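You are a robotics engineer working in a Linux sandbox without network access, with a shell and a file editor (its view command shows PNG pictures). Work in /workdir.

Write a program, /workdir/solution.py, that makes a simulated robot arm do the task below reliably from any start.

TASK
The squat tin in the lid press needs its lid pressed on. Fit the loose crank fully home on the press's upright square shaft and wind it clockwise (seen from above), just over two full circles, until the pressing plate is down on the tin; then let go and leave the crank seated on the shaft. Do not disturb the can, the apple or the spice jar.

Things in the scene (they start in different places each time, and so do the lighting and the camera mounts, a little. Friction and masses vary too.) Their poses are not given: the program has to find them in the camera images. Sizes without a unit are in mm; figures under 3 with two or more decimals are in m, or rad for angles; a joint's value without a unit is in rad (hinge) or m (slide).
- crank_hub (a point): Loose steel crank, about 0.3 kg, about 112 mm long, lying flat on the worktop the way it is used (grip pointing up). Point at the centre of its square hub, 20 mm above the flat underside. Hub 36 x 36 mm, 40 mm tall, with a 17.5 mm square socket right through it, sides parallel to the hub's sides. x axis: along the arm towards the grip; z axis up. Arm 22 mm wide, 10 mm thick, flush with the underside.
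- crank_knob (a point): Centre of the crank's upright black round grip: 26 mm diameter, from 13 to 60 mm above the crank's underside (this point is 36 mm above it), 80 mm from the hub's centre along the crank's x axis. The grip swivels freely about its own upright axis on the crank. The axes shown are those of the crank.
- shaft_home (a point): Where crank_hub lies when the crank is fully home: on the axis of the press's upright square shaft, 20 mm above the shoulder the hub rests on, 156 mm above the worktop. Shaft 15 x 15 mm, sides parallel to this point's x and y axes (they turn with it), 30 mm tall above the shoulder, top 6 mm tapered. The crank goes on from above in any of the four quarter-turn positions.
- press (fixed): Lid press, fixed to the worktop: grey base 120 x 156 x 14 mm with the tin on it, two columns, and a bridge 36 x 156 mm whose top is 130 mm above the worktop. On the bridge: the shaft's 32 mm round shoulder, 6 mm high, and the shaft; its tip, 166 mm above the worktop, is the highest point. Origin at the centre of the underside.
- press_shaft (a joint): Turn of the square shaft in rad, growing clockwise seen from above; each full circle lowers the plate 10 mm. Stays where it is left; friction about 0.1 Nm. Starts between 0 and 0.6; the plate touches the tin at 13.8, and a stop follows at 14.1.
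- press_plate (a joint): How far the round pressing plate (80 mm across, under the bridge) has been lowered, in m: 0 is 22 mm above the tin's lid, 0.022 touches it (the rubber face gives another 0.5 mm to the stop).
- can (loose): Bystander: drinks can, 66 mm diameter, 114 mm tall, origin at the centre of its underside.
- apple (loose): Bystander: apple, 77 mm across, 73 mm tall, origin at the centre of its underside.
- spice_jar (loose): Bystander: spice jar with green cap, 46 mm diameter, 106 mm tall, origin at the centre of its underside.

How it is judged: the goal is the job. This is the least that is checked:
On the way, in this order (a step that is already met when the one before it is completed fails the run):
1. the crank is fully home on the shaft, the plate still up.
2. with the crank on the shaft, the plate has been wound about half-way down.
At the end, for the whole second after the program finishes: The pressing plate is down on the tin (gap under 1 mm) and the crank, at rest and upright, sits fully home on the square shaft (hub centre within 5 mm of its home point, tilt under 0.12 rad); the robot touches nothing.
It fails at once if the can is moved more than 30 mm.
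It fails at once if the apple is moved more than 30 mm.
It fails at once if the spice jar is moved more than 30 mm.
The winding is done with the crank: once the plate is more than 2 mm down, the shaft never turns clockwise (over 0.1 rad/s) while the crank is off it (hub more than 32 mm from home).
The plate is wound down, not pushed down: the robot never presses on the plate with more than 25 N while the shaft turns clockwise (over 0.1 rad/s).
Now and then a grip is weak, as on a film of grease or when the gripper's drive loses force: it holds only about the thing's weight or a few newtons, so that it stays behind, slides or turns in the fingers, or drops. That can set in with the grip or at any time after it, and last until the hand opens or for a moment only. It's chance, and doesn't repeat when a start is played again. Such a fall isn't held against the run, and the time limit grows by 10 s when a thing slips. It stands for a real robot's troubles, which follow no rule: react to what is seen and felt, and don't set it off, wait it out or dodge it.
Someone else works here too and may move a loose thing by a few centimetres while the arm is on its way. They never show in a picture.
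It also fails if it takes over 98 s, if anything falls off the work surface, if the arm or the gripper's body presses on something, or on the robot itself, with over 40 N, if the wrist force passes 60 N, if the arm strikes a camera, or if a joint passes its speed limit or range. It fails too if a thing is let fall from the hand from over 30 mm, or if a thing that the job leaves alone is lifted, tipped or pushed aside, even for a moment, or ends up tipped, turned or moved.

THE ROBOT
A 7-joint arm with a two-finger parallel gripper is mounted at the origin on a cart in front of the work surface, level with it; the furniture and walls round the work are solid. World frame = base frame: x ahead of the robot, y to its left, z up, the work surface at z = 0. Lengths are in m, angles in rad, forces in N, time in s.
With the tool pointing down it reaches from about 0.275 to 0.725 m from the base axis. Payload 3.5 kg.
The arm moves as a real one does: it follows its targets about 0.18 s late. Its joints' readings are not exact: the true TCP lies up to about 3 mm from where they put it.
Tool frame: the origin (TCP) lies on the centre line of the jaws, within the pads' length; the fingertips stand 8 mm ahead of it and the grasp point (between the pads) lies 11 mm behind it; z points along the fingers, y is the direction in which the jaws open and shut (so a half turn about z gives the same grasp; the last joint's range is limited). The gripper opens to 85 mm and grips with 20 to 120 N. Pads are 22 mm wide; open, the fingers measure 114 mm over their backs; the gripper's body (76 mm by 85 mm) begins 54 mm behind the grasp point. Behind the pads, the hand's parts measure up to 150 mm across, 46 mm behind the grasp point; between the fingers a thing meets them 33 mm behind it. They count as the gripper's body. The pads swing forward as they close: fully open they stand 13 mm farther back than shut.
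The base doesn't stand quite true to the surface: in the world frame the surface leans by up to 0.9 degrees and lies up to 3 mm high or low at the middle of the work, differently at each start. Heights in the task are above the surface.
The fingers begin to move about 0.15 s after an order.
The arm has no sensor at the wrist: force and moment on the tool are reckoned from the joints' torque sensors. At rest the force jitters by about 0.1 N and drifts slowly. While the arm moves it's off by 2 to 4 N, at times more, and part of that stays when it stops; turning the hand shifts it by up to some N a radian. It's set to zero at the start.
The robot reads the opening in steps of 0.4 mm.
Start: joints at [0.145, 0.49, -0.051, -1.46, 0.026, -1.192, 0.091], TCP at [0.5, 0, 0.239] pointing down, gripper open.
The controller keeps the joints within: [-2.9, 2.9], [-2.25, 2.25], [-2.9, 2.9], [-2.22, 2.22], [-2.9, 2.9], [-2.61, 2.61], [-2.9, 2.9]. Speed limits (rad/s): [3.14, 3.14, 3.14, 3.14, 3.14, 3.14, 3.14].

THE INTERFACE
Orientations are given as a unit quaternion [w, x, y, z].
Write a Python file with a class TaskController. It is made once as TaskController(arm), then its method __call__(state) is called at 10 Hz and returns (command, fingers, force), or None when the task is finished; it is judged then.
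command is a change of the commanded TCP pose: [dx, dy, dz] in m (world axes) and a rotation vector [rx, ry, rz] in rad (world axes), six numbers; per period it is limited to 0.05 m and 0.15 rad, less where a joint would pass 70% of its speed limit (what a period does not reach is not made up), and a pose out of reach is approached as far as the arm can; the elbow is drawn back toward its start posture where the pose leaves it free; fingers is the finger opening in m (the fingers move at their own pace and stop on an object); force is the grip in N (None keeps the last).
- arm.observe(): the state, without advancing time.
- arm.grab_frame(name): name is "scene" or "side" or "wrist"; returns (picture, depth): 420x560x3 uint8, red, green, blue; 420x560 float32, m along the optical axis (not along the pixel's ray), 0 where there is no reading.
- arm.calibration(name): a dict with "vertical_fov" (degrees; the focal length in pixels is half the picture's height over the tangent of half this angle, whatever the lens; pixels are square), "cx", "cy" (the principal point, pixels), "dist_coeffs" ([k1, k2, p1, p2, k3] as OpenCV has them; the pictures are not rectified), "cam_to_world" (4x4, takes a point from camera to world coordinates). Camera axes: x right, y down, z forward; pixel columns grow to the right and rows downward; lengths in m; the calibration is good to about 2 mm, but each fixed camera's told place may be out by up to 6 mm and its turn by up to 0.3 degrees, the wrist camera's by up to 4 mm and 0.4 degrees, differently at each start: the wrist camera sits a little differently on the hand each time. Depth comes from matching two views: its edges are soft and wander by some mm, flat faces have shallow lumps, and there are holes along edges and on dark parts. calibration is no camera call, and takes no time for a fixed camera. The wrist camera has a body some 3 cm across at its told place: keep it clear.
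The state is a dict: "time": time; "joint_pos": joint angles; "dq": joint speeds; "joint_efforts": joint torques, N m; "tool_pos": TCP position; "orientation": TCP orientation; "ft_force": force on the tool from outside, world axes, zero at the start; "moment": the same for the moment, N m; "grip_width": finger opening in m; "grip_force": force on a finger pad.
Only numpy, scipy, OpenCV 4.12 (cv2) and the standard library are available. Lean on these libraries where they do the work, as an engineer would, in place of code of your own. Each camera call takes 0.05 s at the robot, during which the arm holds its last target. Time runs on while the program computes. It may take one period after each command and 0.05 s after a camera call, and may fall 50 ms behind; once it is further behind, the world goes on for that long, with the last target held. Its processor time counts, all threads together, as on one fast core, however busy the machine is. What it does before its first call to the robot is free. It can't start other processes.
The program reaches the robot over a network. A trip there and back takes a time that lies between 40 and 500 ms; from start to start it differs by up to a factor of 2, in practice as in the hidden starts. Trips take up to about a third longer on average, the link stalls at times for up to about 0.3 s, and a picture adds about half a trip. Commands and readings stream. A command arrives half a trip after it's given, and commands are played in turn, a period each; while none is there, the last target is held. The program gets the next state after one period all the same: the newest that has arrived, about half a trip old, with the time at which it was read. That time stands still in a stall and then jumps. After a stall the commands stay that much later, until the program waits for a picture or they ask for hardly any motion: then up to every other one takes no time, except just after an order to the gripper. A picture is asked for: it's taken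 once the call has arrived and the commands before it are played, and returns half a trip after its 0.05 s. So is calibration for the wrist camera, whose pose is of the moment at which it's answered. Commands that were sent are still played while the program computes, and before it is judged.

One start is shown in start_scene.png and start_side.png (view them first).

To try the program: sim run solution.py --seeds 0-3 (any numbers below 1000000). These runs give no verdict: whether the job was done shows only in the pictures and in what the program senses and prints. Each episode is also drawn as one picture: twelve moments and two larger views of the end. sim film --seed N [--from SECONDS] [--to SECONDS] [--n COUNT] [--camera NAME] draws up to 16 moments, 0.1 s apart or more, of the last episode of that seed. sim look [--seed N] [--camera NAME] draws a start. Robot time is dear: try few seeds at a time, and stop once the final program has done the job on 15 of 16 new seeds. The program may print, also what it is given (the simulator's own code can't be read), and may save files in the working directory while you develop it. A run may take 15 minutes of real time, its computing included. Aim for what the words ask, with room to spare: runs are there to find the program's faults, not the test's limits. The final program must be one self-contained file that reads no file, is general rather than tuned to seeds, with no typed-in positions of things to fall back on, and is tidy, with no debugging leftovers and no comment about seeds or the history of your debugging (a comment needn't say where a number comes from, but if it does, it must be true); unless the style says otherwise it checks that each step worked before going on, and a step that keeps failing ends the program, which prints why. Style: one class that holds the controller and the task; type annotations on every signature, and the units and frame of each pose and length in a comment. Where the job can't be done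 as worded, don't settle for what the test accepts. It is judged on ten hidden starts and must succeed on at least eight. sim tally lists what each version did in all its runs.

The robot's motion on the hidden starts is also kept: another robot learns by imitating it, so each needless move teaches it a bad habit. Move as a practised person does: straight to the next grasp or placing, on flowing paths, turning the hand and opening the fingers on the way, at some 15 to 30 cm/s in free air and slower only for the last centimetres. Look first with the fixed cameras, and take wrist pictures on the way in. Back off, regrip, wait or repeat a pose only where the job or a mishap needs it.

View /workdir/start_scene.png

View /workdir/start_side.png

```bash
cd /workdir; ls -la; sim --help; sim run --help; sim look --help; nproc; python3 -c "import cv2,scipy,numpy,sys;print(sys.version,scipy.__version__,numpy.__version__)"; python3 -c "import matplotlib"
```

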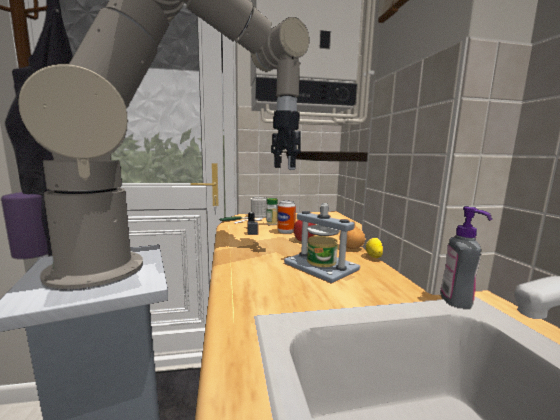

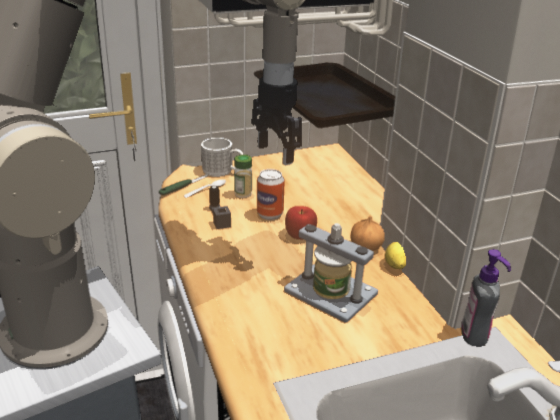

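```text
total 700
drwxr-xr-x  3 agent agent   4096 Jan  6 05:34 .
drwxr-xr-x 23 root  root    4096 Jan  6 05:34 ..
drwxr-xr-x  2 agent agent   4096 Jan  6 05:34 pics
-rw-r--r--  1 agent agent 381070 Jan  1  1970 start_scene.png
-rw-r--r--  1 agent agent 315903 Jan  1  1970 start_side.png
usage: sim [-h] {run,look,film,tally} ...

positional arguments:
  {run,look,film,tally}

options:
  -h, --help            show this help message and exit
usage: sim run [-h] [--seeds SEEDS] [--film] program

positional arguments:
  program

options:
  -h, --help     show this help message and exit
  --seeds SEEDS
  --film
usage: sim look [-h] [--seed SEED] [--camera CAMERA]

options:
  -h, --help       show this help message and exit
  --seed SEED
  --camera CAMERA
4
3.13.15 (main, Aug  5 2026, 12:25:43) [GCC 15.3.0] 1.16.1 2.3.5
Traceback (most recent call last):
  File "<string>", line 1, in <module>
    import matplotlib
ModuleNotFoundError: No module named 'matplotlib'
```

```bash
cd /workdir; mkdir -p data; cat > cap.py <<'E'
import numpy as np, pickle, os, glob
class TaskController:
    def __init__(s, arm): s.arm=arm
    def __call__(s, st):
        d={'st':st}
        for n in ('scene','side','wrist'):
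            d[n]=(s.arm.grab_frame(n), s.arm.calibration(n)); print(n, s.arm.observe()['time'])
        key=int(abs(d['side'][1]['cam_to_world'][0][3])*1e6)
        pickle.dump(d,open(f'/workdir/data/cap_{key}.pkl','wb'))
        print(key, st)
        for n in ('scene','side','wrist'): print(n,d[n][1])
        return None
E
time sim run cap.py --seeds 0-5; ls data pics
```

```text
seed 0: ran (2.21 s)
  peaks (forces smoothed over 0.04 s; joint_speed as a share of its limit): {'wrist_N': 0.06, 'joint_speed': 0.0}
  printed:
    scene 0.1833
    side 0.425
    wrist 0.8333
    160027 {'time': 0.0, 'joint_pos': array([ 0.14548412,  0.48993711, -0.04885841, -1.46019106,  0.02672103,
           -1.19235145,  0.09113773]), 'dq': array([-0.00179947, -0.00200392, -0.00178224, -0.00026229,  0.00245782,
            0.00633382,  0.00032991]), 'joint_efforts': array([-5.32277913e-01, -7.54802167e+01, -7.67502687e+00,  2.71931088e+01,
           -2.00855875e+00,  1.33361874e-03,  1.10589138e-02]), 'tool_pos': array([0.50004042, 0.00132296, 0.23900228]), 'orientation': array([-9.04424617e-04,  9.99999336e-01,  6.76852830e-04, -2.27318236e-04]), 'ft_force': array([0., 0., 0.]), 'moment': array([-0.00361289, -0.00233695, -0.00543437]), 'grip_force': 0.0, 'grip_width': 0.085386}
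    scene {'vertical_fov': 74.0, 'cx': 274.33024076272477, 'cy': 210.6042264661528, 'dist_coeffs': array([-0.00958089,  0.        ,  0.        ,  0.        ,  0.        ]), 'cam_to_world': array([[ 0.90823918, -0.10708866,  0.40451651,  0.13702011],
           [-0.41697433, -0.15046022,  0.89637834, -0.74965619],
           [-0.03512831, -0.98279893, -0.18130709,  0.27125332],
           [ 0.        ,  0.        ,  0.        ,  1.        ]])}
    side {'vertical_fov': 37.61552792380922, 'cx': 267.5553368295695, 'cy': 209.01648087998814, 'dist_coeffs': array([-0.13579421,  0.        ,  0.        ,  0.        ,  0.        ]), 'cam_to_world': array([[ 0.81412032, -0.31019725,  0.49090301, -0.16002748],
           [-0.5801149 , -0.39663586,  0.71143988, -0.92672173],
           [-0.02597696, -0.86397781, -0.50285936,  0.77684955],
           [ 0.        ,  0.        ,  0.        ,  1.        ]])}
    wrist {'vertical_fov': 53.69626283654735, 'cx': 282.8147446470502, 'cy': 214.78018935620184, 'dist_coeffs': array([-0.08973866,  0.        ,  0.        ,  0.        ,  0.        ]), 'cam_to_world': array([[ 0.00141496, -0.94625082, -0.32343065,  0.58426648],
           [-0.99999693, -0.0019963 ,  0.00146567,  0.02254069],
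           [-0.00203255,  0.32342759, -0.94625074,  0.37370772],
           [ 0.        ,  0.        ,  0.        ,  1.        ]])}
seed 1: ran (2.2 s)
  peaks (forces smoothed over 0.04 s; joint_speed as a share of its limit): {'wrist_N': 0.25, 'joint_speed': 0.0}
  printed:
    scene 0.175
    side 0.3833
    wrist 0.8167
    132587 {'time': 0.0, 'joint_pos': array([ 0.14550985,  0.49770249, -0.04894029, -1.46664586,  0.02673483,
           -1.19228641,  0.09108941]), 'dq': array([-0.00248666,  0.00508471,  0.00649825, -0.00043594,  0.00305683,
            0.00363486,  0.00178051]), 'joint_efforts': array([-3.44163117e-01, -6.40526042e+01, -7.28375024e+00,  2.29046448e+01,
           -1.97376630e+00,  2.07395213e-03,  1.08455381e-02]), 'tool_pos': array([0.49614597, 0.00081715, 0.23322232]), 'orientation': array([-6.67036494e-06,  9.99973582e-01,  5.93833195e-04, -7.24445526e-03]), 'ft_force': array([0., 0., 0.]), 'moment': array([ 0.00536269, -0.01226958,  0.00363008]), 'grip_force': 0.0, 'grip_width': 0.085386}
    scene {'vertical_fov': 74.0, 'cx': 274.33024076272477, 'cy': 210.6042264661528, 'dist_coeffs': array([-0.00958089,  0.        ,  0.        ,  0.        ,  0.        ]), 'cam_to_world': array([[ 0.90343566, -0.099435  ,  0.4170332 ,  0.15659684],
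           [-0.42851331, -0.17896308,  0.88563455, -0.72875076],
           [-0.01342953, -0.97881811, -0.20429085,  0.28222013],
           [ 0.        ,  0.        ,  0.        ,  1.        ]])}
    side {'vertical_fov': 37.61552792380922, 'cx': 267.5553368295695, 'cy': 209.01648087998814, 'dist_coeffs': array([-0.13579421,  0.        ,  0.        ,  0.        ,  0.        ]), 'cam_to_world': array([[ 0.82073008, -0.32367632,  0.4707821 , -0.13258796],
           [-0.57100858, -0.43769464,  0.69453049, -0.91454683],
           [-0.01874428, -0.83884268, -0.54405111,  0.81351958],
           [ 0.        ,  0.        ,  0.        ,  1.        ]])}
    wrist {'vertical_fov': 53.69626283654735, 'cx': 282.8147446470502, 'cy': 214.78018935620184, 'dist_coeffs': array([-0.08973866,  0.        ,  0.        ,  0.        ,  0.        ]), 'cam_to_world': array([[ 1.14027123e-03, -9.41594583e-01, -3.36746702e-01,
             5.82232853e-01],
           [-9.99999327e-01, -1.14560260e-03, -1.82859272e-04,
             2.22142036e-02],
           [-2.13598599e-04,  3.36746684e-01, -9.41595255e-01,
             3.66692142e-01],
           [ 0.00000000e+00,  0.00000000e+00,  0.00000000e+00,
             1.00000000e+00]])}
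seed 2: ran (2.05 s)
  peaks (forces smoothed over 0.04 s; joint_speed as a share of its limit): {'wrist_N': 0.06, 'joint_speed': 0.0}
  printed:
    scene 0.225
    side 0.4167
    wrist 0.7
    139663 {'time': 0.0, 'joint_pos': array([ 0.14554759,  0.4899601 , -0.04885461, -1.46019338,  0.026703  ,
           -1.19226165,  0.0911058 ]), 'dq': array([ 0.00437518,  0.00082546,  0.00368692, -0.00274252,  0.00225901,
            0.00124576,  0.00045758]), 'joint_efforts': array([-7.98823821e-01, -7.56941516e+01, -7.78122408e+00,  2.71529926e+01,
           -2.00814685e+00, -8.13191687e-03, -1.83454279e-03]), 'tool_pos': array([0.50006982, 0.00135323, 0.2389911 ]), 'orientation': array([-8.99306602e-04,  9.99999311e-01,  7.29483242e-04, -1.94507901e-04]), 'ft_force': array([0., 0., 0.]), 'moment': array([ 0.00135057,  0.00704603, -0.00383753]), 'grip_force': 0.0, 'grip_width': 0.085386}
    scene {'vertical_fov': 74.0, 'cx': 274.33024076272477, 'cy': 210.6042264661528, 'dist_coeffs': array([-0.00958089,  0.        ,  0.        ,  0.        ,  0.        ]), 'cam_to_world': array([[ 0.90692866, -0.07923506,  0.41376589,  0.13154907],
           [-0.42127212, -0.17801889,  0.88929133, -0.75056316],
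           [ 0.00319509, -0.98083183, -0.19482996,  0.27394304],
           [ 0.        ,  0.        ,  0.        ,  1.        ]])}
    side {'vertical_fov': 37.61552792380922, 'cx': 267.5553368295695, 'cy': 209.01648087998814, 'dist_coeffs': array([-0.13579421,  0.        ,  0.        ,  0.        ,  0.        ]), 'cam_to_world': array([[ 0.82507359, -0.29419578,  0.48239239, -0.13966369],
           [-0.5646441 , -0.39795207,  0.72305684, -0.92852777],
           [-0.02075122, -0.86895511, -0.49445566,  0.78807161],
           [ 0.        ,  0.        ,  0.        ,  1.        ]])}
    wrist {'vertical_fov': 53.69626283654735, 'cx': 282.8147446470502, 'cy': 214.78018935620184, 'dist_coeffs': array([-0.08973866,  0.        ,  0.        ,  0.        ,  0.        ]), 'cam_to_world': array([[ 0.00144902, -0.94625243, -0.32342578,  0.58426787],
           [-0.99999685, -0.00203326,  0.00146853,  0.02256393],
           [-0.00204721,  0.32342264, -0.9462524 ,  0.37370981],
           [ 0.        ,  0.        ,  0.        ,  1.        ]])}
seed 3: ran (2.3 s)
  peaks (forces smoothed over 0.04 s; joint_speed as a share of its limit): {'wrist_N': 0.24, 'joint_speed': 0.0}
  printed:
    scene 0.2083
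    side 0.4583
    wrist 0.9333
    172352 {'time': 0.0, 'joint_pos': array([ 0.14542471,  0.49792968, -0.04884388, -1.46652142,  0.02676037,
           -1.19224126,  0.09111334]), 'dq': array([ 1.02773213e-03,  7.14220135e-03,  1.50042717e-03, -5.01258038e-03,
            9.07235151e-04, -2.88566954e-03,  3.85796320e-05]), 'joint_efforts': array([ 1.83285581e-01, -6.59544283e+01, -7.64111413e+00,  2.25072396e+01,
           -1.96620452e+00, -8.72565152e-02,  1.33596649e-02]), 'tool_pos': array([0.49620406, 0.00083656, 0.2331373 ]), 'orientation': array([-3.31298715e-05,  9.99973355e-01,  5.78374900e-04, -7.27690704e-03]), 'ft_force': array([0., 0., 0.]), 'moment': array([-0.0035691 , -0.00496169, -0.00758729]), 'grip_force': 0.0, 'grip_width': 0.085386}
    scene {'vertical_fov': 74.0, 'cx': 274.33024076272477, 'cy': 210.6042264661528, 'dist_coeffs': array([-0.00958089,  0.        ,  0.        ,  0.        ,  0.        ]), 'cam_to_world': array([[ 0.91541669, -0.04069187,  0.40044533,  0.13764926],
           [-0.40074231, -0.18521057,  0.89727512, -0.73720422],
           [ 0.03765491, -0.98185601, -0.1858518 ,  0.2768817 ],
           [ 0.        ,  0.        ,  0.        ,  1.        ]])}
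    side {'vertical_fov': 37.61552792380922, 'cx': 267.5553368295695, 'cy': 209.01648087998814, 'dist_coeffs': array([-0.13579421,  0.        ,  0.        ,  0.        ,  0.        ]), 'cam_to_world': array([[ 0.83045616, -0.25505789,  0.49526562, -0.17235209],
           [-0.5558555 , -0.43839017,  0.70628516, -0.92612598],
           [ 0.03697598, -0.86183498, -0.50583915,  0.78061698],
           [ 0.        ,  0.        ,  0.        ,  1.        ]])}
    wrist {'vertical_fov': 53.69626283654735, 'cx': 282.8147446470502, 'cy': 214.78018935620184, 'dist_coeffs': array([-0.08973866,  0.        ,  0.        ,  0.        ,  0.        ]), 'cam_to_world': array([[ 1.11268080e-03, -9.41579181e-01, -3.36789857e-01,
             5.82299266e-01],
           [-9.99999355e-01, -1.12478103e-03, -1.59178429e-04,
             2.22004657e-02],
           [-2.28935748e-04,  3.36789817e-01, -9.41579825e-01,
             3.66609719e-01],
           [ 0.00000000e+00,  0.00000000e+00,  0.00000000e+00,
             1.00000000e+00]])}
seed 4: ran (2.4 s)
  peaks (forces smoothed over 0.04 s; joint_speed as a share of its limit): {'wrist_N': 0.06, 'joint_speed': 0.0}
  printed:
    scene 0.2333
    side 0.5667
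    wrist 1.0167
    146469 {'time': 0.0, 'joint_pos': array([ 0.14544066,  0.48995955, -0.04897064, -1.46017655,  0.02672178,
           -1.19232143,  0.09106091]), 'dq': array([ 5.77896563e-04, -2.06540634e-03, -4.60263030e-04,  1.14873252e-03,
            1.77532680e-03, -3.32588914e-04, -8.84319033e-05]), 'joint_efforts': array([-3.19029162e-01, -7.48041268e+01, -7.20177869e+00,  2.73195888e+01,
           -1.98921208e+00, -2.50913869e-02, -4.79455453e-03]), 'tool_pos': array([0.50004476, 0.00124616, 0.23900563]), 'orientation': array([-8.79156368e-04,  9.99999384e-01,  6.44029585e-04, -2.12381370e-04]), 'ft_force': array([0., 0., 0.]), 'moment': array([ 0.01409277, -0.01012202,  0.01513402]), 'grip_force': 0.0, 'grip_width': 0.085386}
    scene {'vertical_fov': 74.0, 'cx': 274.33024076272477, 'cy': 210.6042264661528, 'dist_coeffs': array([-0.00958089,  0.        ,  0.        ,  0.        ,  0.        ]), 'cam_to_world': array([[ 0.90496298, -0.10416148,  0.4125438 ,  0.15101538],
           [-0.42547781, -0.21410024,  0.87927795, -0.72437339],
           [-0.00326117, -0.97124223, -0.23807119,  0.30717199],
           [ 0.        ,  0.        ,  0.        ,  1.        ]])}
    side {'vertical_fov': 37.61552792380922, 'cx': 267.5553368295695, 'cy': 209.01648087998814, 'dist_coeffs': array([-0.13579421,  0.        ,  0.        ,  0.        ,  0.        ]), 'cam_to_world': array([[ 0.82100672, -0.29001471,  0.49177173, -0.14646945],
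           [-0.57078982, -0.43524979,  0.69624464, -0.91179349],
           [ 0.01212236, -0.85231983, -0.52288045,  0.81672957],
           [ 0.        ,  0.        ,  0.        ,  1.        ]])}
    wrist {'vertical_fov': 53.69626283654735, 'cx': 282.8147446470502, 'cy': 214.78018935620184, 'dist_coeffs': array([-0.08973866,  0.        ,  0.        ,  0.        ,  0.        ]), 'cam_to_world': array([[ 0.00126085, -0.94624713, -0.32344207,  0.58425762],
           [-0.99999725, -0.00183259,  0.00146311,  0.02244393],
           [-0.0019772 ,  0.32343934, -0.94624684,  0.37371714],
           [ 0.        ,  0.        ,  0.        ,  1.        ]])}
seed 5: ran (2.18 s)
  peaks (forces smoothed over 0.04 s; joint_speed as a share of its limit): {'wrist_N': 0.06, 'joint_speed': 0.0}
  printed:
    scene 0.1167
    side 0.5083
    wrist 0.8333
    131474 {'time': 0.0, 'joint_pos': array([ 0.14556932,  0.4899345 , -0.04885138, -1.46023308,  0.026744  ,
           -1.19233131,  0.09105395]), 'dq': array([ 0.00026832, -0.00372836,  0.00245895,  0.00044787,  0.00231072,
           -0.00467605, -0.00207787]), 'joint_efforts': array([-7.99809817e-01, -7.55321099e+01, -7.83682640e+00,  2.71678789e+01,
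           -2.02659082e+00, -2.24163445e-03,  1.58780882e-02]), 'tool_pos': array([0.50002707, 0.00137492, 0.23898844]), 'orientation': array([-9.15667239e-04,  9.99999264e-01,  7.59688157e-04, -2.38123792e-04]), 'ft_force': array([0., 0., 0.]), 'moment': array([-0.001191  ,  0.00318793,  0.00511029]), 'grip_force': 0.0, 'grip_width': 0.085386}
    scene {'vertical_fov': 74.0, 'cx': 274.33024076272477, 'cy': 210.6042264661528, 'dist_coeffs': array([-0.00958089,  0.        ,  0.        ,  0.        ,  0.        ]), 'cam_to_world': array([[ 0.89733676, -0.08836396,  0.43241017,  0.14392505],
           [-0.44087533, -0.1342077 ,  0.88747802, -0.72319382],
           [-0.0203883 , -0.98700562, -0.15938699,  0.26583551],
           [ 0.        ,  0.        ,  0.        ,  1.        ]])}
    side {'vertical_fov': 37.61552792380922, 'cx': 267.5553368295695, 'cy': 209.01648087998814, 'dist_coeffs': array([-0.13579421,  0.        ,  0.        ,  0.        ,  0.        ]), 'cam_to_world': array([[ 0.83685477, -0.29306461,  0.4623713 , -0.13147473],
           [-0.5468074 , -0.40739731,  0.73145683, -0.93551486],
           [-0.02599528, -0.86495119, -0.50118228,  0.7780069 ],
           [ 0.        ,  0.        ,  0.        ,  1.        ]])}
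    wrist {'vertical_fov': 53.69626283654735, 'cx': 282.8147446470502, 'cy': 214.78018935620184, 'dist_coeffs': array([-0.08973866,  0.        ,  0.        ,  0.        ,  0.        ]), 'cam_to_world': array([[ 0.00149331, -0.9462497 , -0.32343359,  0.58426608],
           [-0.99999677, -0.00207785,  0.00146198,  0.02259168],
           [-0.00205544,  0.32343036, -0.94624974,  0.37370629],
           [ 0.        ,  0.        ,  0.        ,  1.        ]])}
6 run
data:
cap_131474.pkl
cap_132587.pkl
cap_139663.pkl
cap_146469.pkl
cap_160027.pkl
cap_172352.pkl

pics:

real	0m11.183s
user	0m0.012s
sys	0m0.012s
```

```bash
cd /workdir; i=0; for k in 160027 132587 139663 172352 146469 131474; do mv data/cap_$k.pkl data/s$i.pkl; i=$((i+1)); done
cat > util.py <<'E'
import numpy as np, cv2, pickle
def K(c):
    f=210/np.tan(np.radians(c['vertical_fov'])/2); return np.array([[f,0,c['cx']],[0,f,c['cy']],[0,0,1]])
def cloud(dep,c):
    u,v=np.meshgrid(np.arange(560.),np.arange(420.))
    r=cv2.undistortPoints(np.stack([u,v],-1).reshape(-1,1,2),K(c),c['dist_coeffs']).reshape(420,560,2)
    p=np.dstack([r*dep[...,None],dep]); T=c['cam_to_world']
    return p@T[:3,:3].T+T[:3,3]
E
cat > v.py <<'E'
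from util import *
rows=[];rows2=[]
for i in range(6):
    d=pickle.load(open(f'data/s{i}.pkl','rb'))
    rows.append(np.hstack([d[n][0][0][...,::-1] for n in('scene','side','wrist')]))
    r=[]
    for n in('scene','side','wrist'):
        P=cloud(d[n][0][1],d[n][1]); im=cv2.applyColorMap(np.clip((P[...,2]+.02)/.2*255,0,255).astype(np.uint8),cv2.COLORMAP_TURBO); im[d[n][0][1]==0]=0; r.append(im)
    rows2.append(np.hstack(r))
cv2.imwrite('a.png',np.vstack(rows[:3]));cv2.imwrite('b.png',np.vstack(rows[3:]));cv2.imwrite('c.png',np.vstack(rows2[:3]))
E
python3 v.py
```

View /workdir/a.png

View /workdir/b.png

View /workdir/c.png

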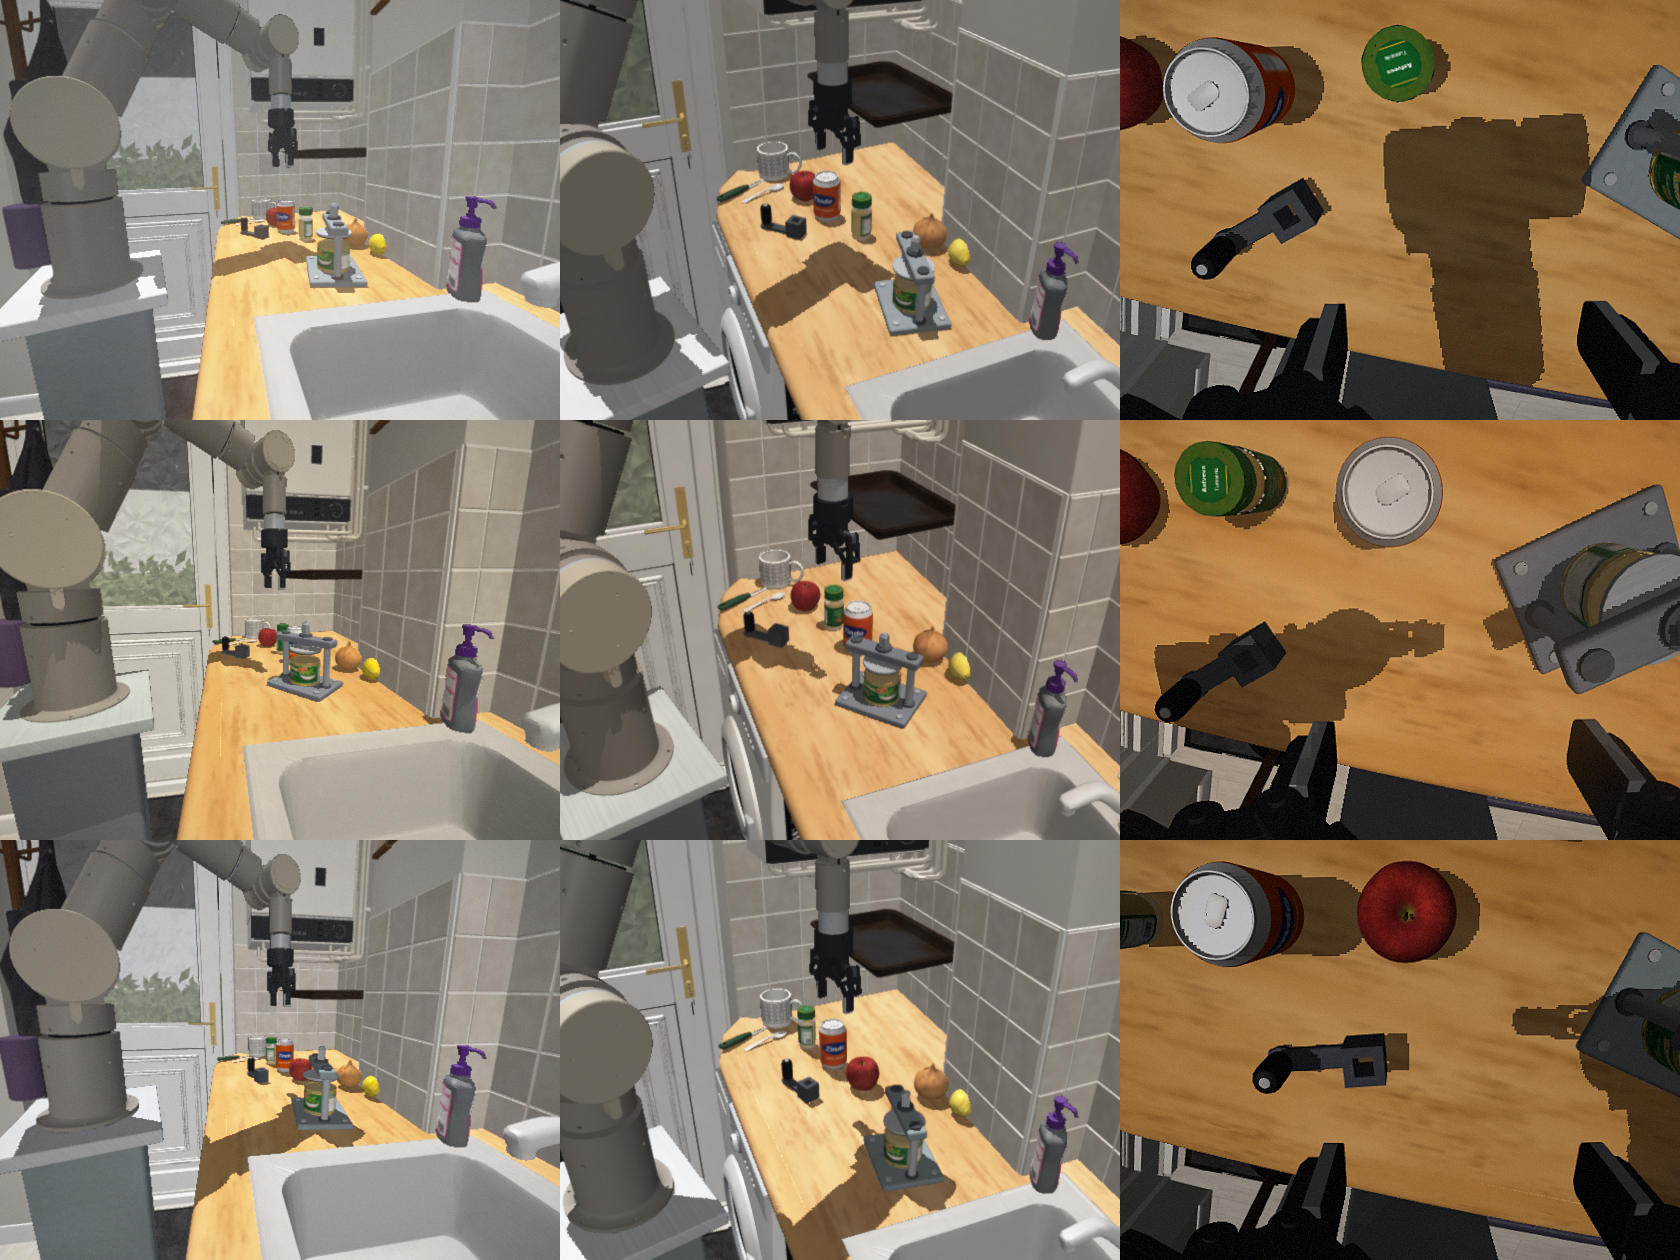

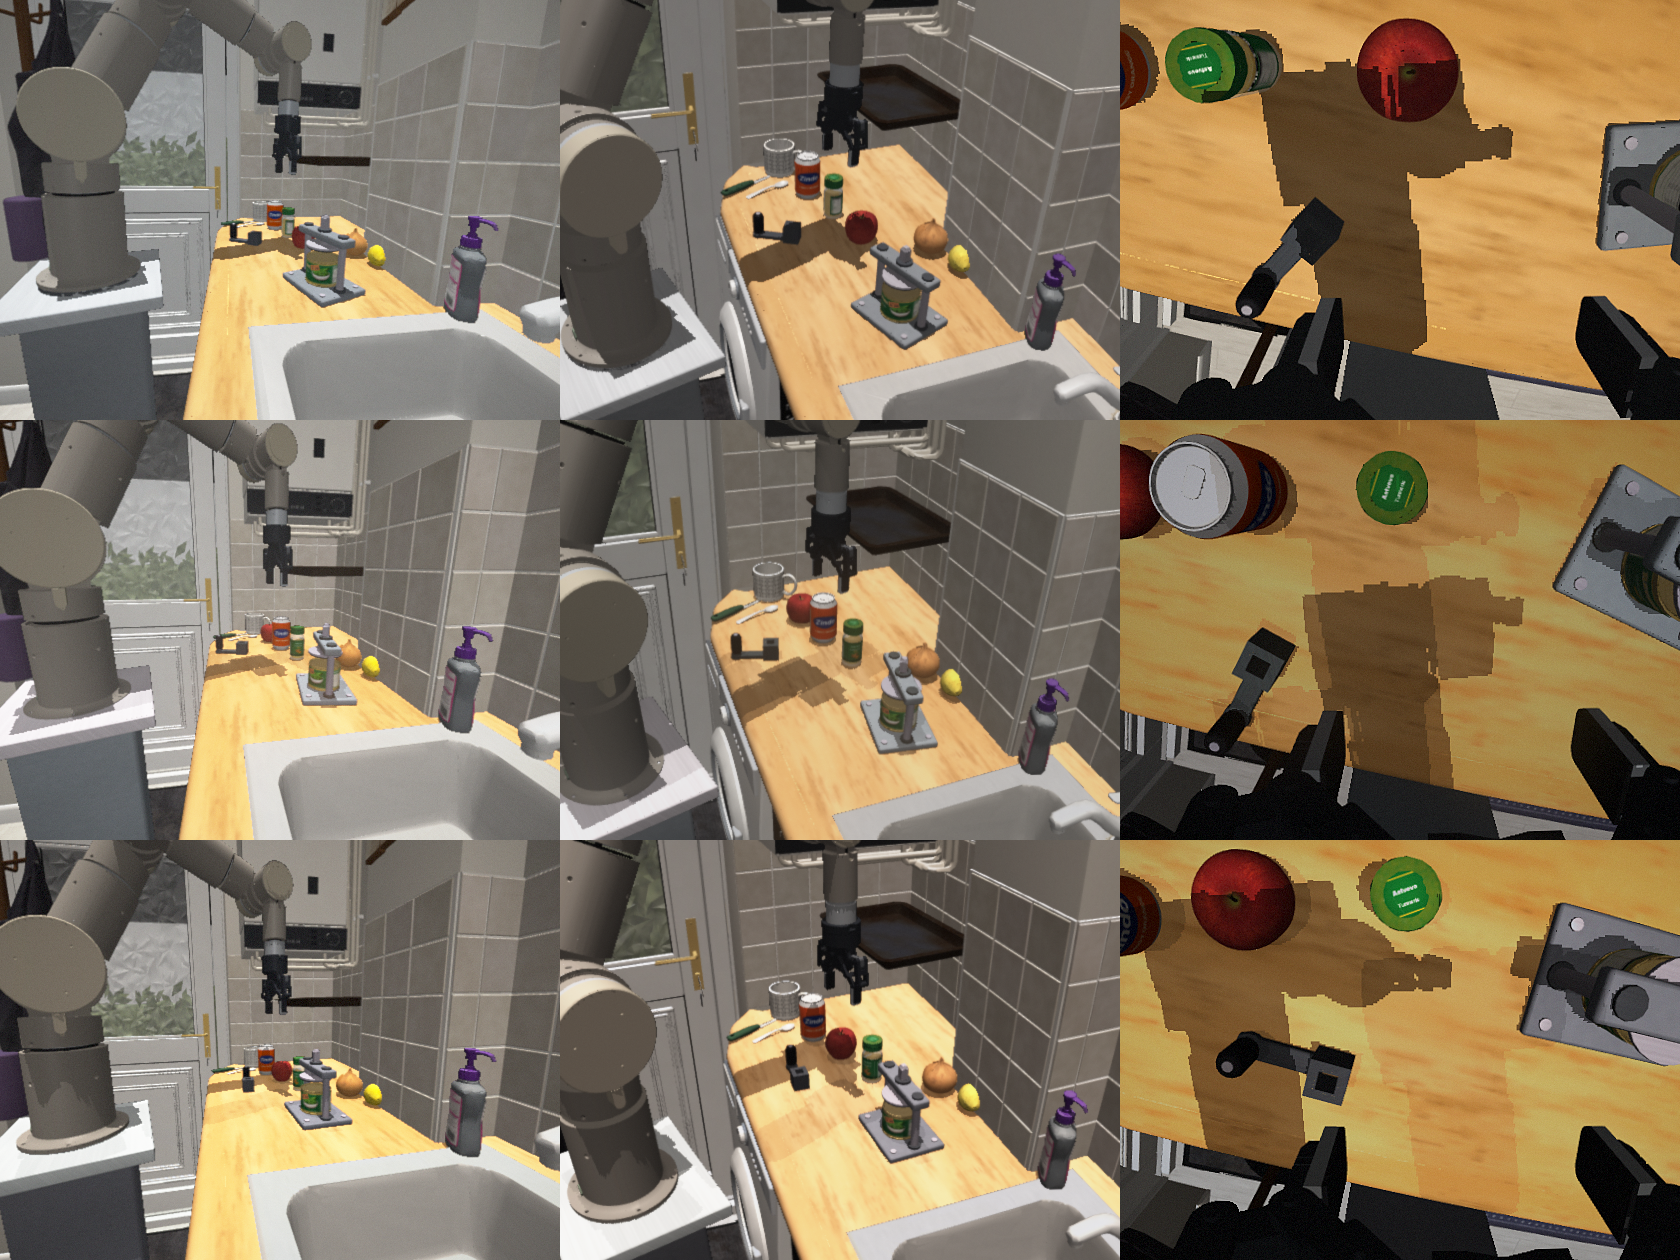

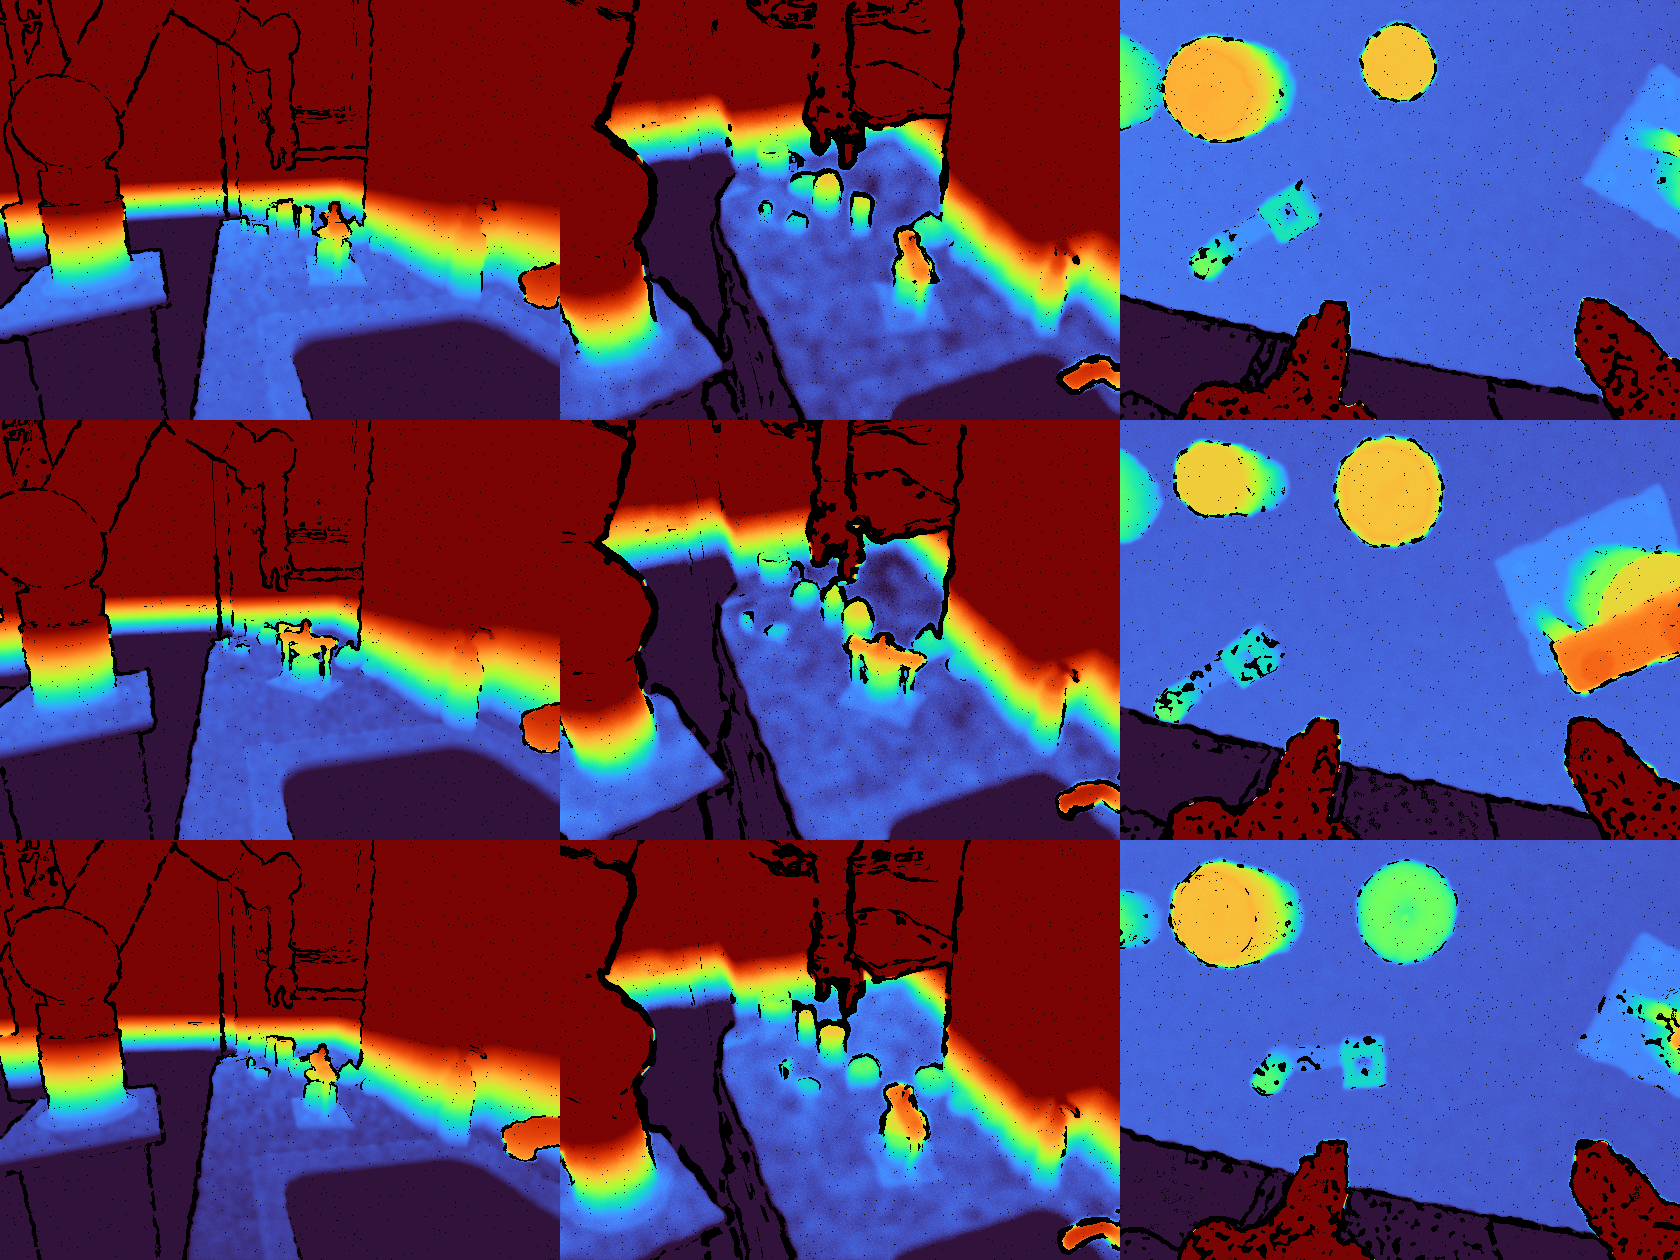

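```bash
cd /workdir; cat > v.py <<'E'
from util import *
rows=[]
for n in('scene','side','wrist'):
    r=[]
    for i in range(5):
        d=pickle.load(open(f'data/s{i}.pkl','rb'))
        P=cloud(d[n][0][1],d[n][1])[d[n][0][1]>0]
        P=P[(P[:,0]>.2)&(P[:,0]<.95)&(abs(P[:,1])<.5)&(P[:,2]<.22)&(P[:,2]>-.02)]
        H=np.full((188,251),-1.);np.maximum.at(H,(((.95-P[:,0])/.004).astype(int),((.5-P[:,1])/.004).astype(int)),P[:,2])
        im=cv2.applyColorMap(np.clip((H+.02)/.2*255,0,255).astype(np.uint8),cv2.COLORMAP_TURBO); im[H<-.5]=0
        im[12::25]//=2; im[:,::25]//=2
        r.append(cv2.resize(im,None,fx=2,fy=2,interpolation=0))
    rows.append(np.vstack(r[:4]))
cv2.imwrite('a.png',np.hstack(rows))
E
python3 v.py
```

View /workdir/a.png

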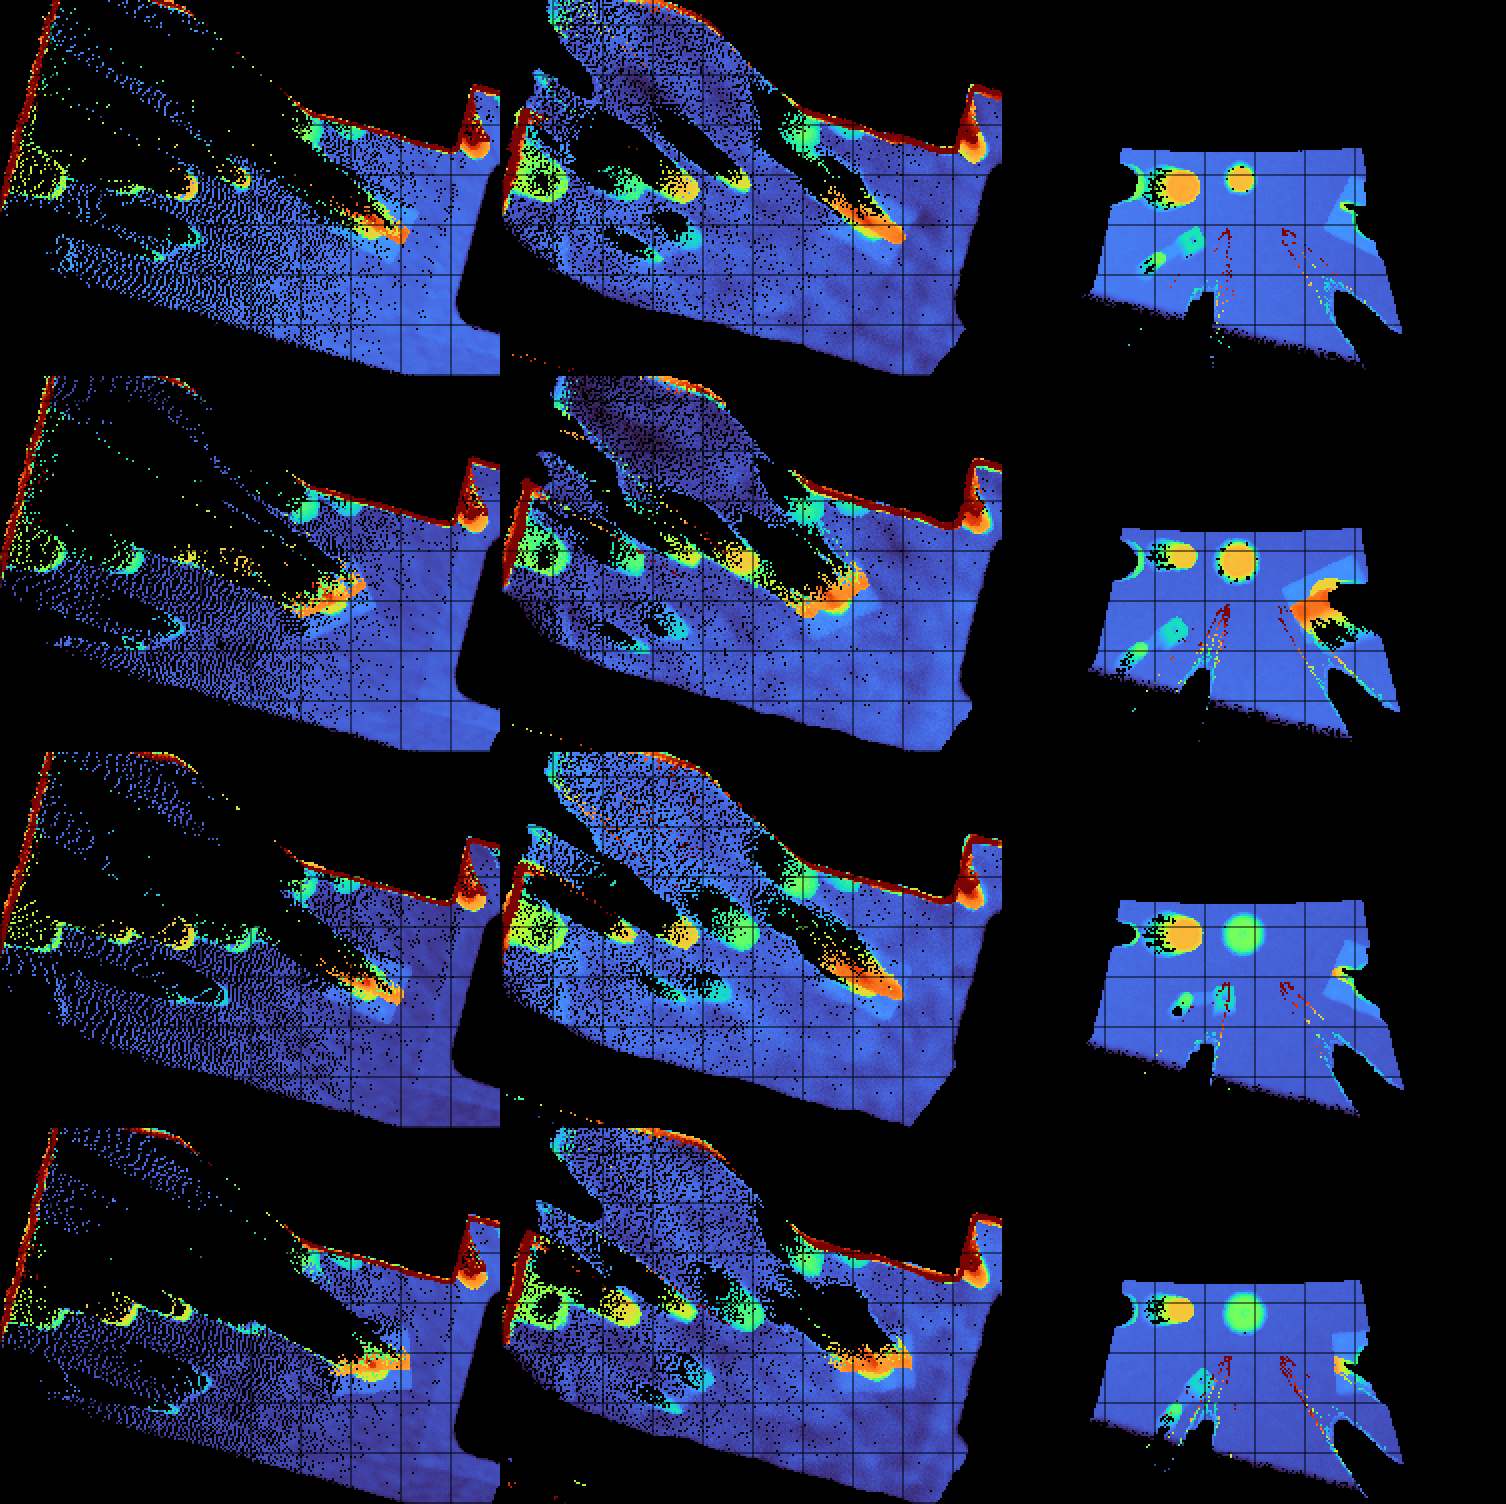

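```bash
cd /workdir; cat > ex1.py <<'E'
import numpy as np, cv2, pickle
from scipy.spatial.transform import Rotation as Ro
from scipy import ndimage as ni
E
sed 1d util.py >> ex1.py; cat >> ex1.py <<'E'
def down(y): return Ro.from_euler('z',y)*Ro.from_euler('x',np.pi)
def plane(P):
    Q=P[(abs(P[:,2])<.015)&(P[:,0]>.35)&(P[:,0]<.7)&(abs(P[:,1])<.35)][::7]
    A=np.c_[Q[:,:2],np.ones(len(Q))];m=np.ones(len(Q),bool)
    for i in range(5):
        c=np.linalg.lstsq(A[m],Q[m,2],rcond=None)[0];r=abs(A@c-Q[:,2]);m=r<2.5*np.median(r)
    return c
def match(P,c,parts,angs):
    h=P[:,2]-P[:,:2]@c[:2]-c[2];m=(P[:,0]>.3)&(P[:,0]<.66)&(abs(P[:,1])<.36)&(h<.19)
    H=np.full((121,241),-1.,np.float32);np.maximum.at(H,(((P[m,0]-.3)/.003+.5).astype(int),((P[m,1]+.36)/.003+.5).astype(int)),h[m])
    X,Y=np.mgrid[-35:36,-35:36]*.003;best=(-1,)
    for a in angs:
        x=X*np.cos(a)+Y*np.sin(a);y=-X*np.sin(a)+Y*np.cos(a);S=1
        for f,lo,hi in parts:
            k=f(x,y).astype(np.float32);S=S*(.05+cv2.filter2D(((H>lo)&(H<hi)).astype(np.float32),-1,k/k.sum()))
        i,j=np.unravel_index(S.argmax(),S.shape)
        if S[i,j]>best[0]:best=(S[i,j],.3+i*.003,-.36+j*.003,a)
    return best
CR=[(lambda x,y:(abs(x)<.018)&(abs(y)<.018),.033,.046),(lambda x,y:(abs(x-.042)<.022)&(abs(y)<.011),.006,.015),(lambda x,y:np.hypot(x-.08,y)<.013,.05,.067)]
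BR=[(lambda x,y:(abs(x)<.078)&(abs(y)<.018),.119,.175),(lambda x,y:(abs(x)<.09)&(abs(y)<.035)&~((abs(x)<.078)&(abs(y)<.018)),-2,.119)]
class TaskController:
    def __init__(s,arm): s.arm=arm;s.g=s.run();s.log=[];s.pics={};s.w=.085;s.f=60
    def __call__(s,st):
        s.st=st;r=next(s.g,None)
        s.log.append((st,s.p.copy(),s.R.as_matrix(),s.w))
        if r is None: pickle.dump((s.log,s.pics),open(f'/workdir/data/e1_{s.key}.pkl','wb'))
        return r
    def pic(s,n,tag):
        fr=s.arm.grab_frame(n);c=s.arm.calibration(n);s.pics[tag]=(fr,c,s.arm.observe());return cloud(fr[1],c)[fr[1]>0]
    def go(s,p,R,T,wait=0):
        p0,R0=s.p.copy(),s.R;rv=(R*R0.inv()).as_rotvec();n=int(T*10)
        for i in range(1,n+1+wait):
            u=min(i/n,1);u=u*u*(3-2*u);q=p0+(np.array(p)-p0)*u;Q=Ro.from_rotvec(rv*u)*R0
            c=np.r_[q-s.p,(Q*s.R.inv()).as_rotvec()];s.p,s.R=q,Q
            yield c,s.w,s.f
    def run(s):
        s.p=s.st['tool_pos'].copy();s.R=Ro.from_quat(s.st['orientation'],scalar_first=True)
        P=s.pic('side','side');s.key=int(abs(s.pics['side'][1]['cam_to_world'][0][3])*1e6)
        b=match(P,plane(P),BR,np.arange(0,np.pi,.1));s.pic('scene','scene')
        P=s.pic('wrist','w0');c=plane(P);k=match(P,c,CR,np.arange(0,2*np.pi,.05));print(b,k,c)
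        z=c@[k[1],k[2],1];R=down(k[3]-np.pi/2);s.w=.056
        yield from s.go([k[1],k[2],z+.085],R,1.2,6);s.pic('wrist','w1')
        yield from s.go([k[1],k[2],z+.024],R,.8,6);s.pic('wrist','w2')
        s.w=0
        yield from s.go(s.p,R,1.);s.pic('wrist','w3');print(s.st)
        yield from s.go([k[1],k[2],.215],R,1.2,6);s.pic('wrist','w4')
        R=down(0);z=c@[b[1],b[2],1]
        yield from s.go([b[1],b[2]+.05,z+.21],R,1.5,6);s.pic('wrist','w5')
        yield from s.go([b[1]-.03,b[2],z+.205],R,.6,6);s.pic('wrist','w6')
        yield from s.go([b[1],b[2],z+.205],R,.6,6);s.pic('wrist','w7');s.pic('side','side2');s.pic('scene','scene2')
        yield from s.go([.45,-.1,.25],R,1,6)
        a=0
        for i in range(60):
            a+=.2*min(1,(i+1)/6,(60-i)/6);q=np.array([.45+.08*np.sin(a),-.18+.08*np.cos(a),.25]);d=q-s.p;s.p=q
            yield np.r_[d,0,0,0],s.w,s.f
        yield from s.go(s.p,R,1)
E
sim run ex1.py --seeds 0-3; ls data pics
```

```text
seed 0: ran (25.62 s, 0.82 s of it while the program computed)
  peaks (forces smoothed over 0.04 s; joint_speed as a share of its limit): {'wrist_N': 10.44, 'joint_speed': 0.19}
  printed:
    (np.float32(0.6623576), np.float64(0.507), np.float64(-0.24), np.float64(1.1)) (np.float32(0.72961044), np.float64(0.471), np.float64(0.123), np.float64(2.1)) [-0.00196769  0.01489164  0.00540345]
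    {'time': 6.6417, 'joint_pos': array([ 0.40201527,  0.77005092, -0.05028817, -1.72039537,  0.05361159,
           -0.64972974, -0.20368001]), 'dq': array([ 0.01076538,  0.00079048, -0.0133779 ,  0.00951281,  0.01567404,
           -0.00146781, -0.01582602]), 'joint_efforts': array([ 4.02454858e+00, -6.43633189e+01, -1.42162546e+01,  2.08201888e+01,
            8.73836913e-01,  2.85347023e-01, -6.18326799e-02]), 'tool_pos': array([0.47201498, 0.12132786, 0.03132778]), 'orientation': array([0.00114212, 0.96548567, 0.26044938, 0.00149451]), 'ft_force': array([-4.1548876 , -1.16461235,  5.92886321]), 'moment': array([-0.19719238,  0.78130645,  0.19963097]), 'grip_force': 61.83592915534973, 'grip_width': 0.034713}
seed 1: ran (25.6 s, 0.82 s of it while the program computed)
  peaks (forces smoothed over 0.04 s; joint_speed as a share of its limit): {'wrist_N': 14.25, 'joint_speed': 0.19}
  printed:
    (np.float32(0.6525941), np.float64(0.507), np.float64(-0.16199999999999998), np.float64(2.0)) (np.float32(0.60737044), np.float64(0.441), np.float64(0.15900000000000003), np.float64(2.1)) [-0.01434492  0.00203228  0.00950236]
    {'time': 6.65, 'joint_pos': array([ 0.50310997,  0.74253425, -0.06582946, -1.77657403,  0.07750481,
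           -0.60793934, -0.13511388]), 'dq': array([ 0.01186698,  0.00743147, -0.01980403,  0.00863626,  0.01994553,
           -0.00179101, -0.02044644]), 'joint_efforts': array([ 3.40159345e+00, -5.77614843e+01, -1.39952728e+01,  1.59642035e+01,
            1.72973223e+00, -1.88430813e+00,  1.00570977e-02]), 'tool_pos': array([0.44628099, 0.15771326, 0.03448009]), 'orientation': array([-0.001495  ,  0.9654761 ,  0.26035264,  0.00837708]), 'ft_force': array([1.52975536, 1.70349052, 9.50560243]), 'moment': array([-0.39785262, -0.36370719,  0.24429349]), 'grip_force': 61.65985107421875, 'grip_width': 0.034713}
seed 2: ran (24.79 s, 0.84 s of it while the program computed)
  peaks (forces smoothed over 0.04 s; joint_speed as a share of its limit): {'wrist_N': 14.7, 'joint_speed': 0.19}; upsets: ['crank was moved 19 mm at 2.2 s']
  printed:
    (np.float32(0.72115403), np.float64(0.495), np.float64(-0.23099999999999998), np.float64(1.1)) (np.float32(0.76662374), np.float64(0.45899999999999996), np.float64(0.056999999999999995), np.float64(1.6)) [0.00232643 0.00810885 0.00035822]
    {'time': 6.45, 'joint_pos': array([ 0.30873288,  0.76428066, -0.09876731, -1.77902102,  0.11529225,
           -0.60245155,  0.11580787]), 'dq': array([ 0.00415266,  0.00468168, -0.00325522,  0.00535516,  0.0105406 ,
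           -0.00506116, -0.00781814]), 'joint_efforts': array([  5.74824944, -59.44905104, -12.2214377 ,  17.54418026,
             1.75088673,  -0.68128081,  -0.34501739]), 'tool_pos': array([0.45956141, 0.05471309, 0.02690196]), 'orientation': array([0.00133666, 0.99991091, 0.01324213, 0.00101389]), 'ft_force': array([-2.07482085, -3.39140352, 11.37903247]), 'moment': array([-0.63227041,  0.24756494, -0.10268692]), 'grip_force': 61.17021381855011, 'grip_width': 0.034314}
seed 3: stopped at 5.08 s: the force at the wrist passed 60 N (5.08 s, 0.83 s of it while the program computed)
  peaks (forces smoothed over 0.04 s; joint_speed as a share of its limit): {'wrist_N': 66.8, 'joint_speed': 0.21}; upsets: ['crank was moved 25 mm at 2.5 s']
  printed:
    (np.float32(0.66715765), np.float64(0.48), np.float64(-0.252), np.float64(1.6)) (np.float32(0.5169108), np.float64(0.444), np.float64(0.10200000000000004), np.float64(2.4000000000000004)) [ 0.01269027  0.00860244 -0.00638203]
seed 0 drawn, picture: /workdir/pics/film_10_0.png
seed 1 drawn, picture: /workdir/pics/film_10_1.png
seed 2 drawn, picture: /workdir/pics/film_10_2.png
seed 3 drawn, picture: /workdir/pics/film_10_3.png
4 run
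data:
e1_132587.pkl
e1_139663.pkl
e1_160027.pkl
s0.pkl
s1.pkl
s2.pkl
s3.pkl
s4.pkl
s5.pkl

pics:
film_10_0.png
film_10_1.png
film_10_2.png
film_10_3.png
```

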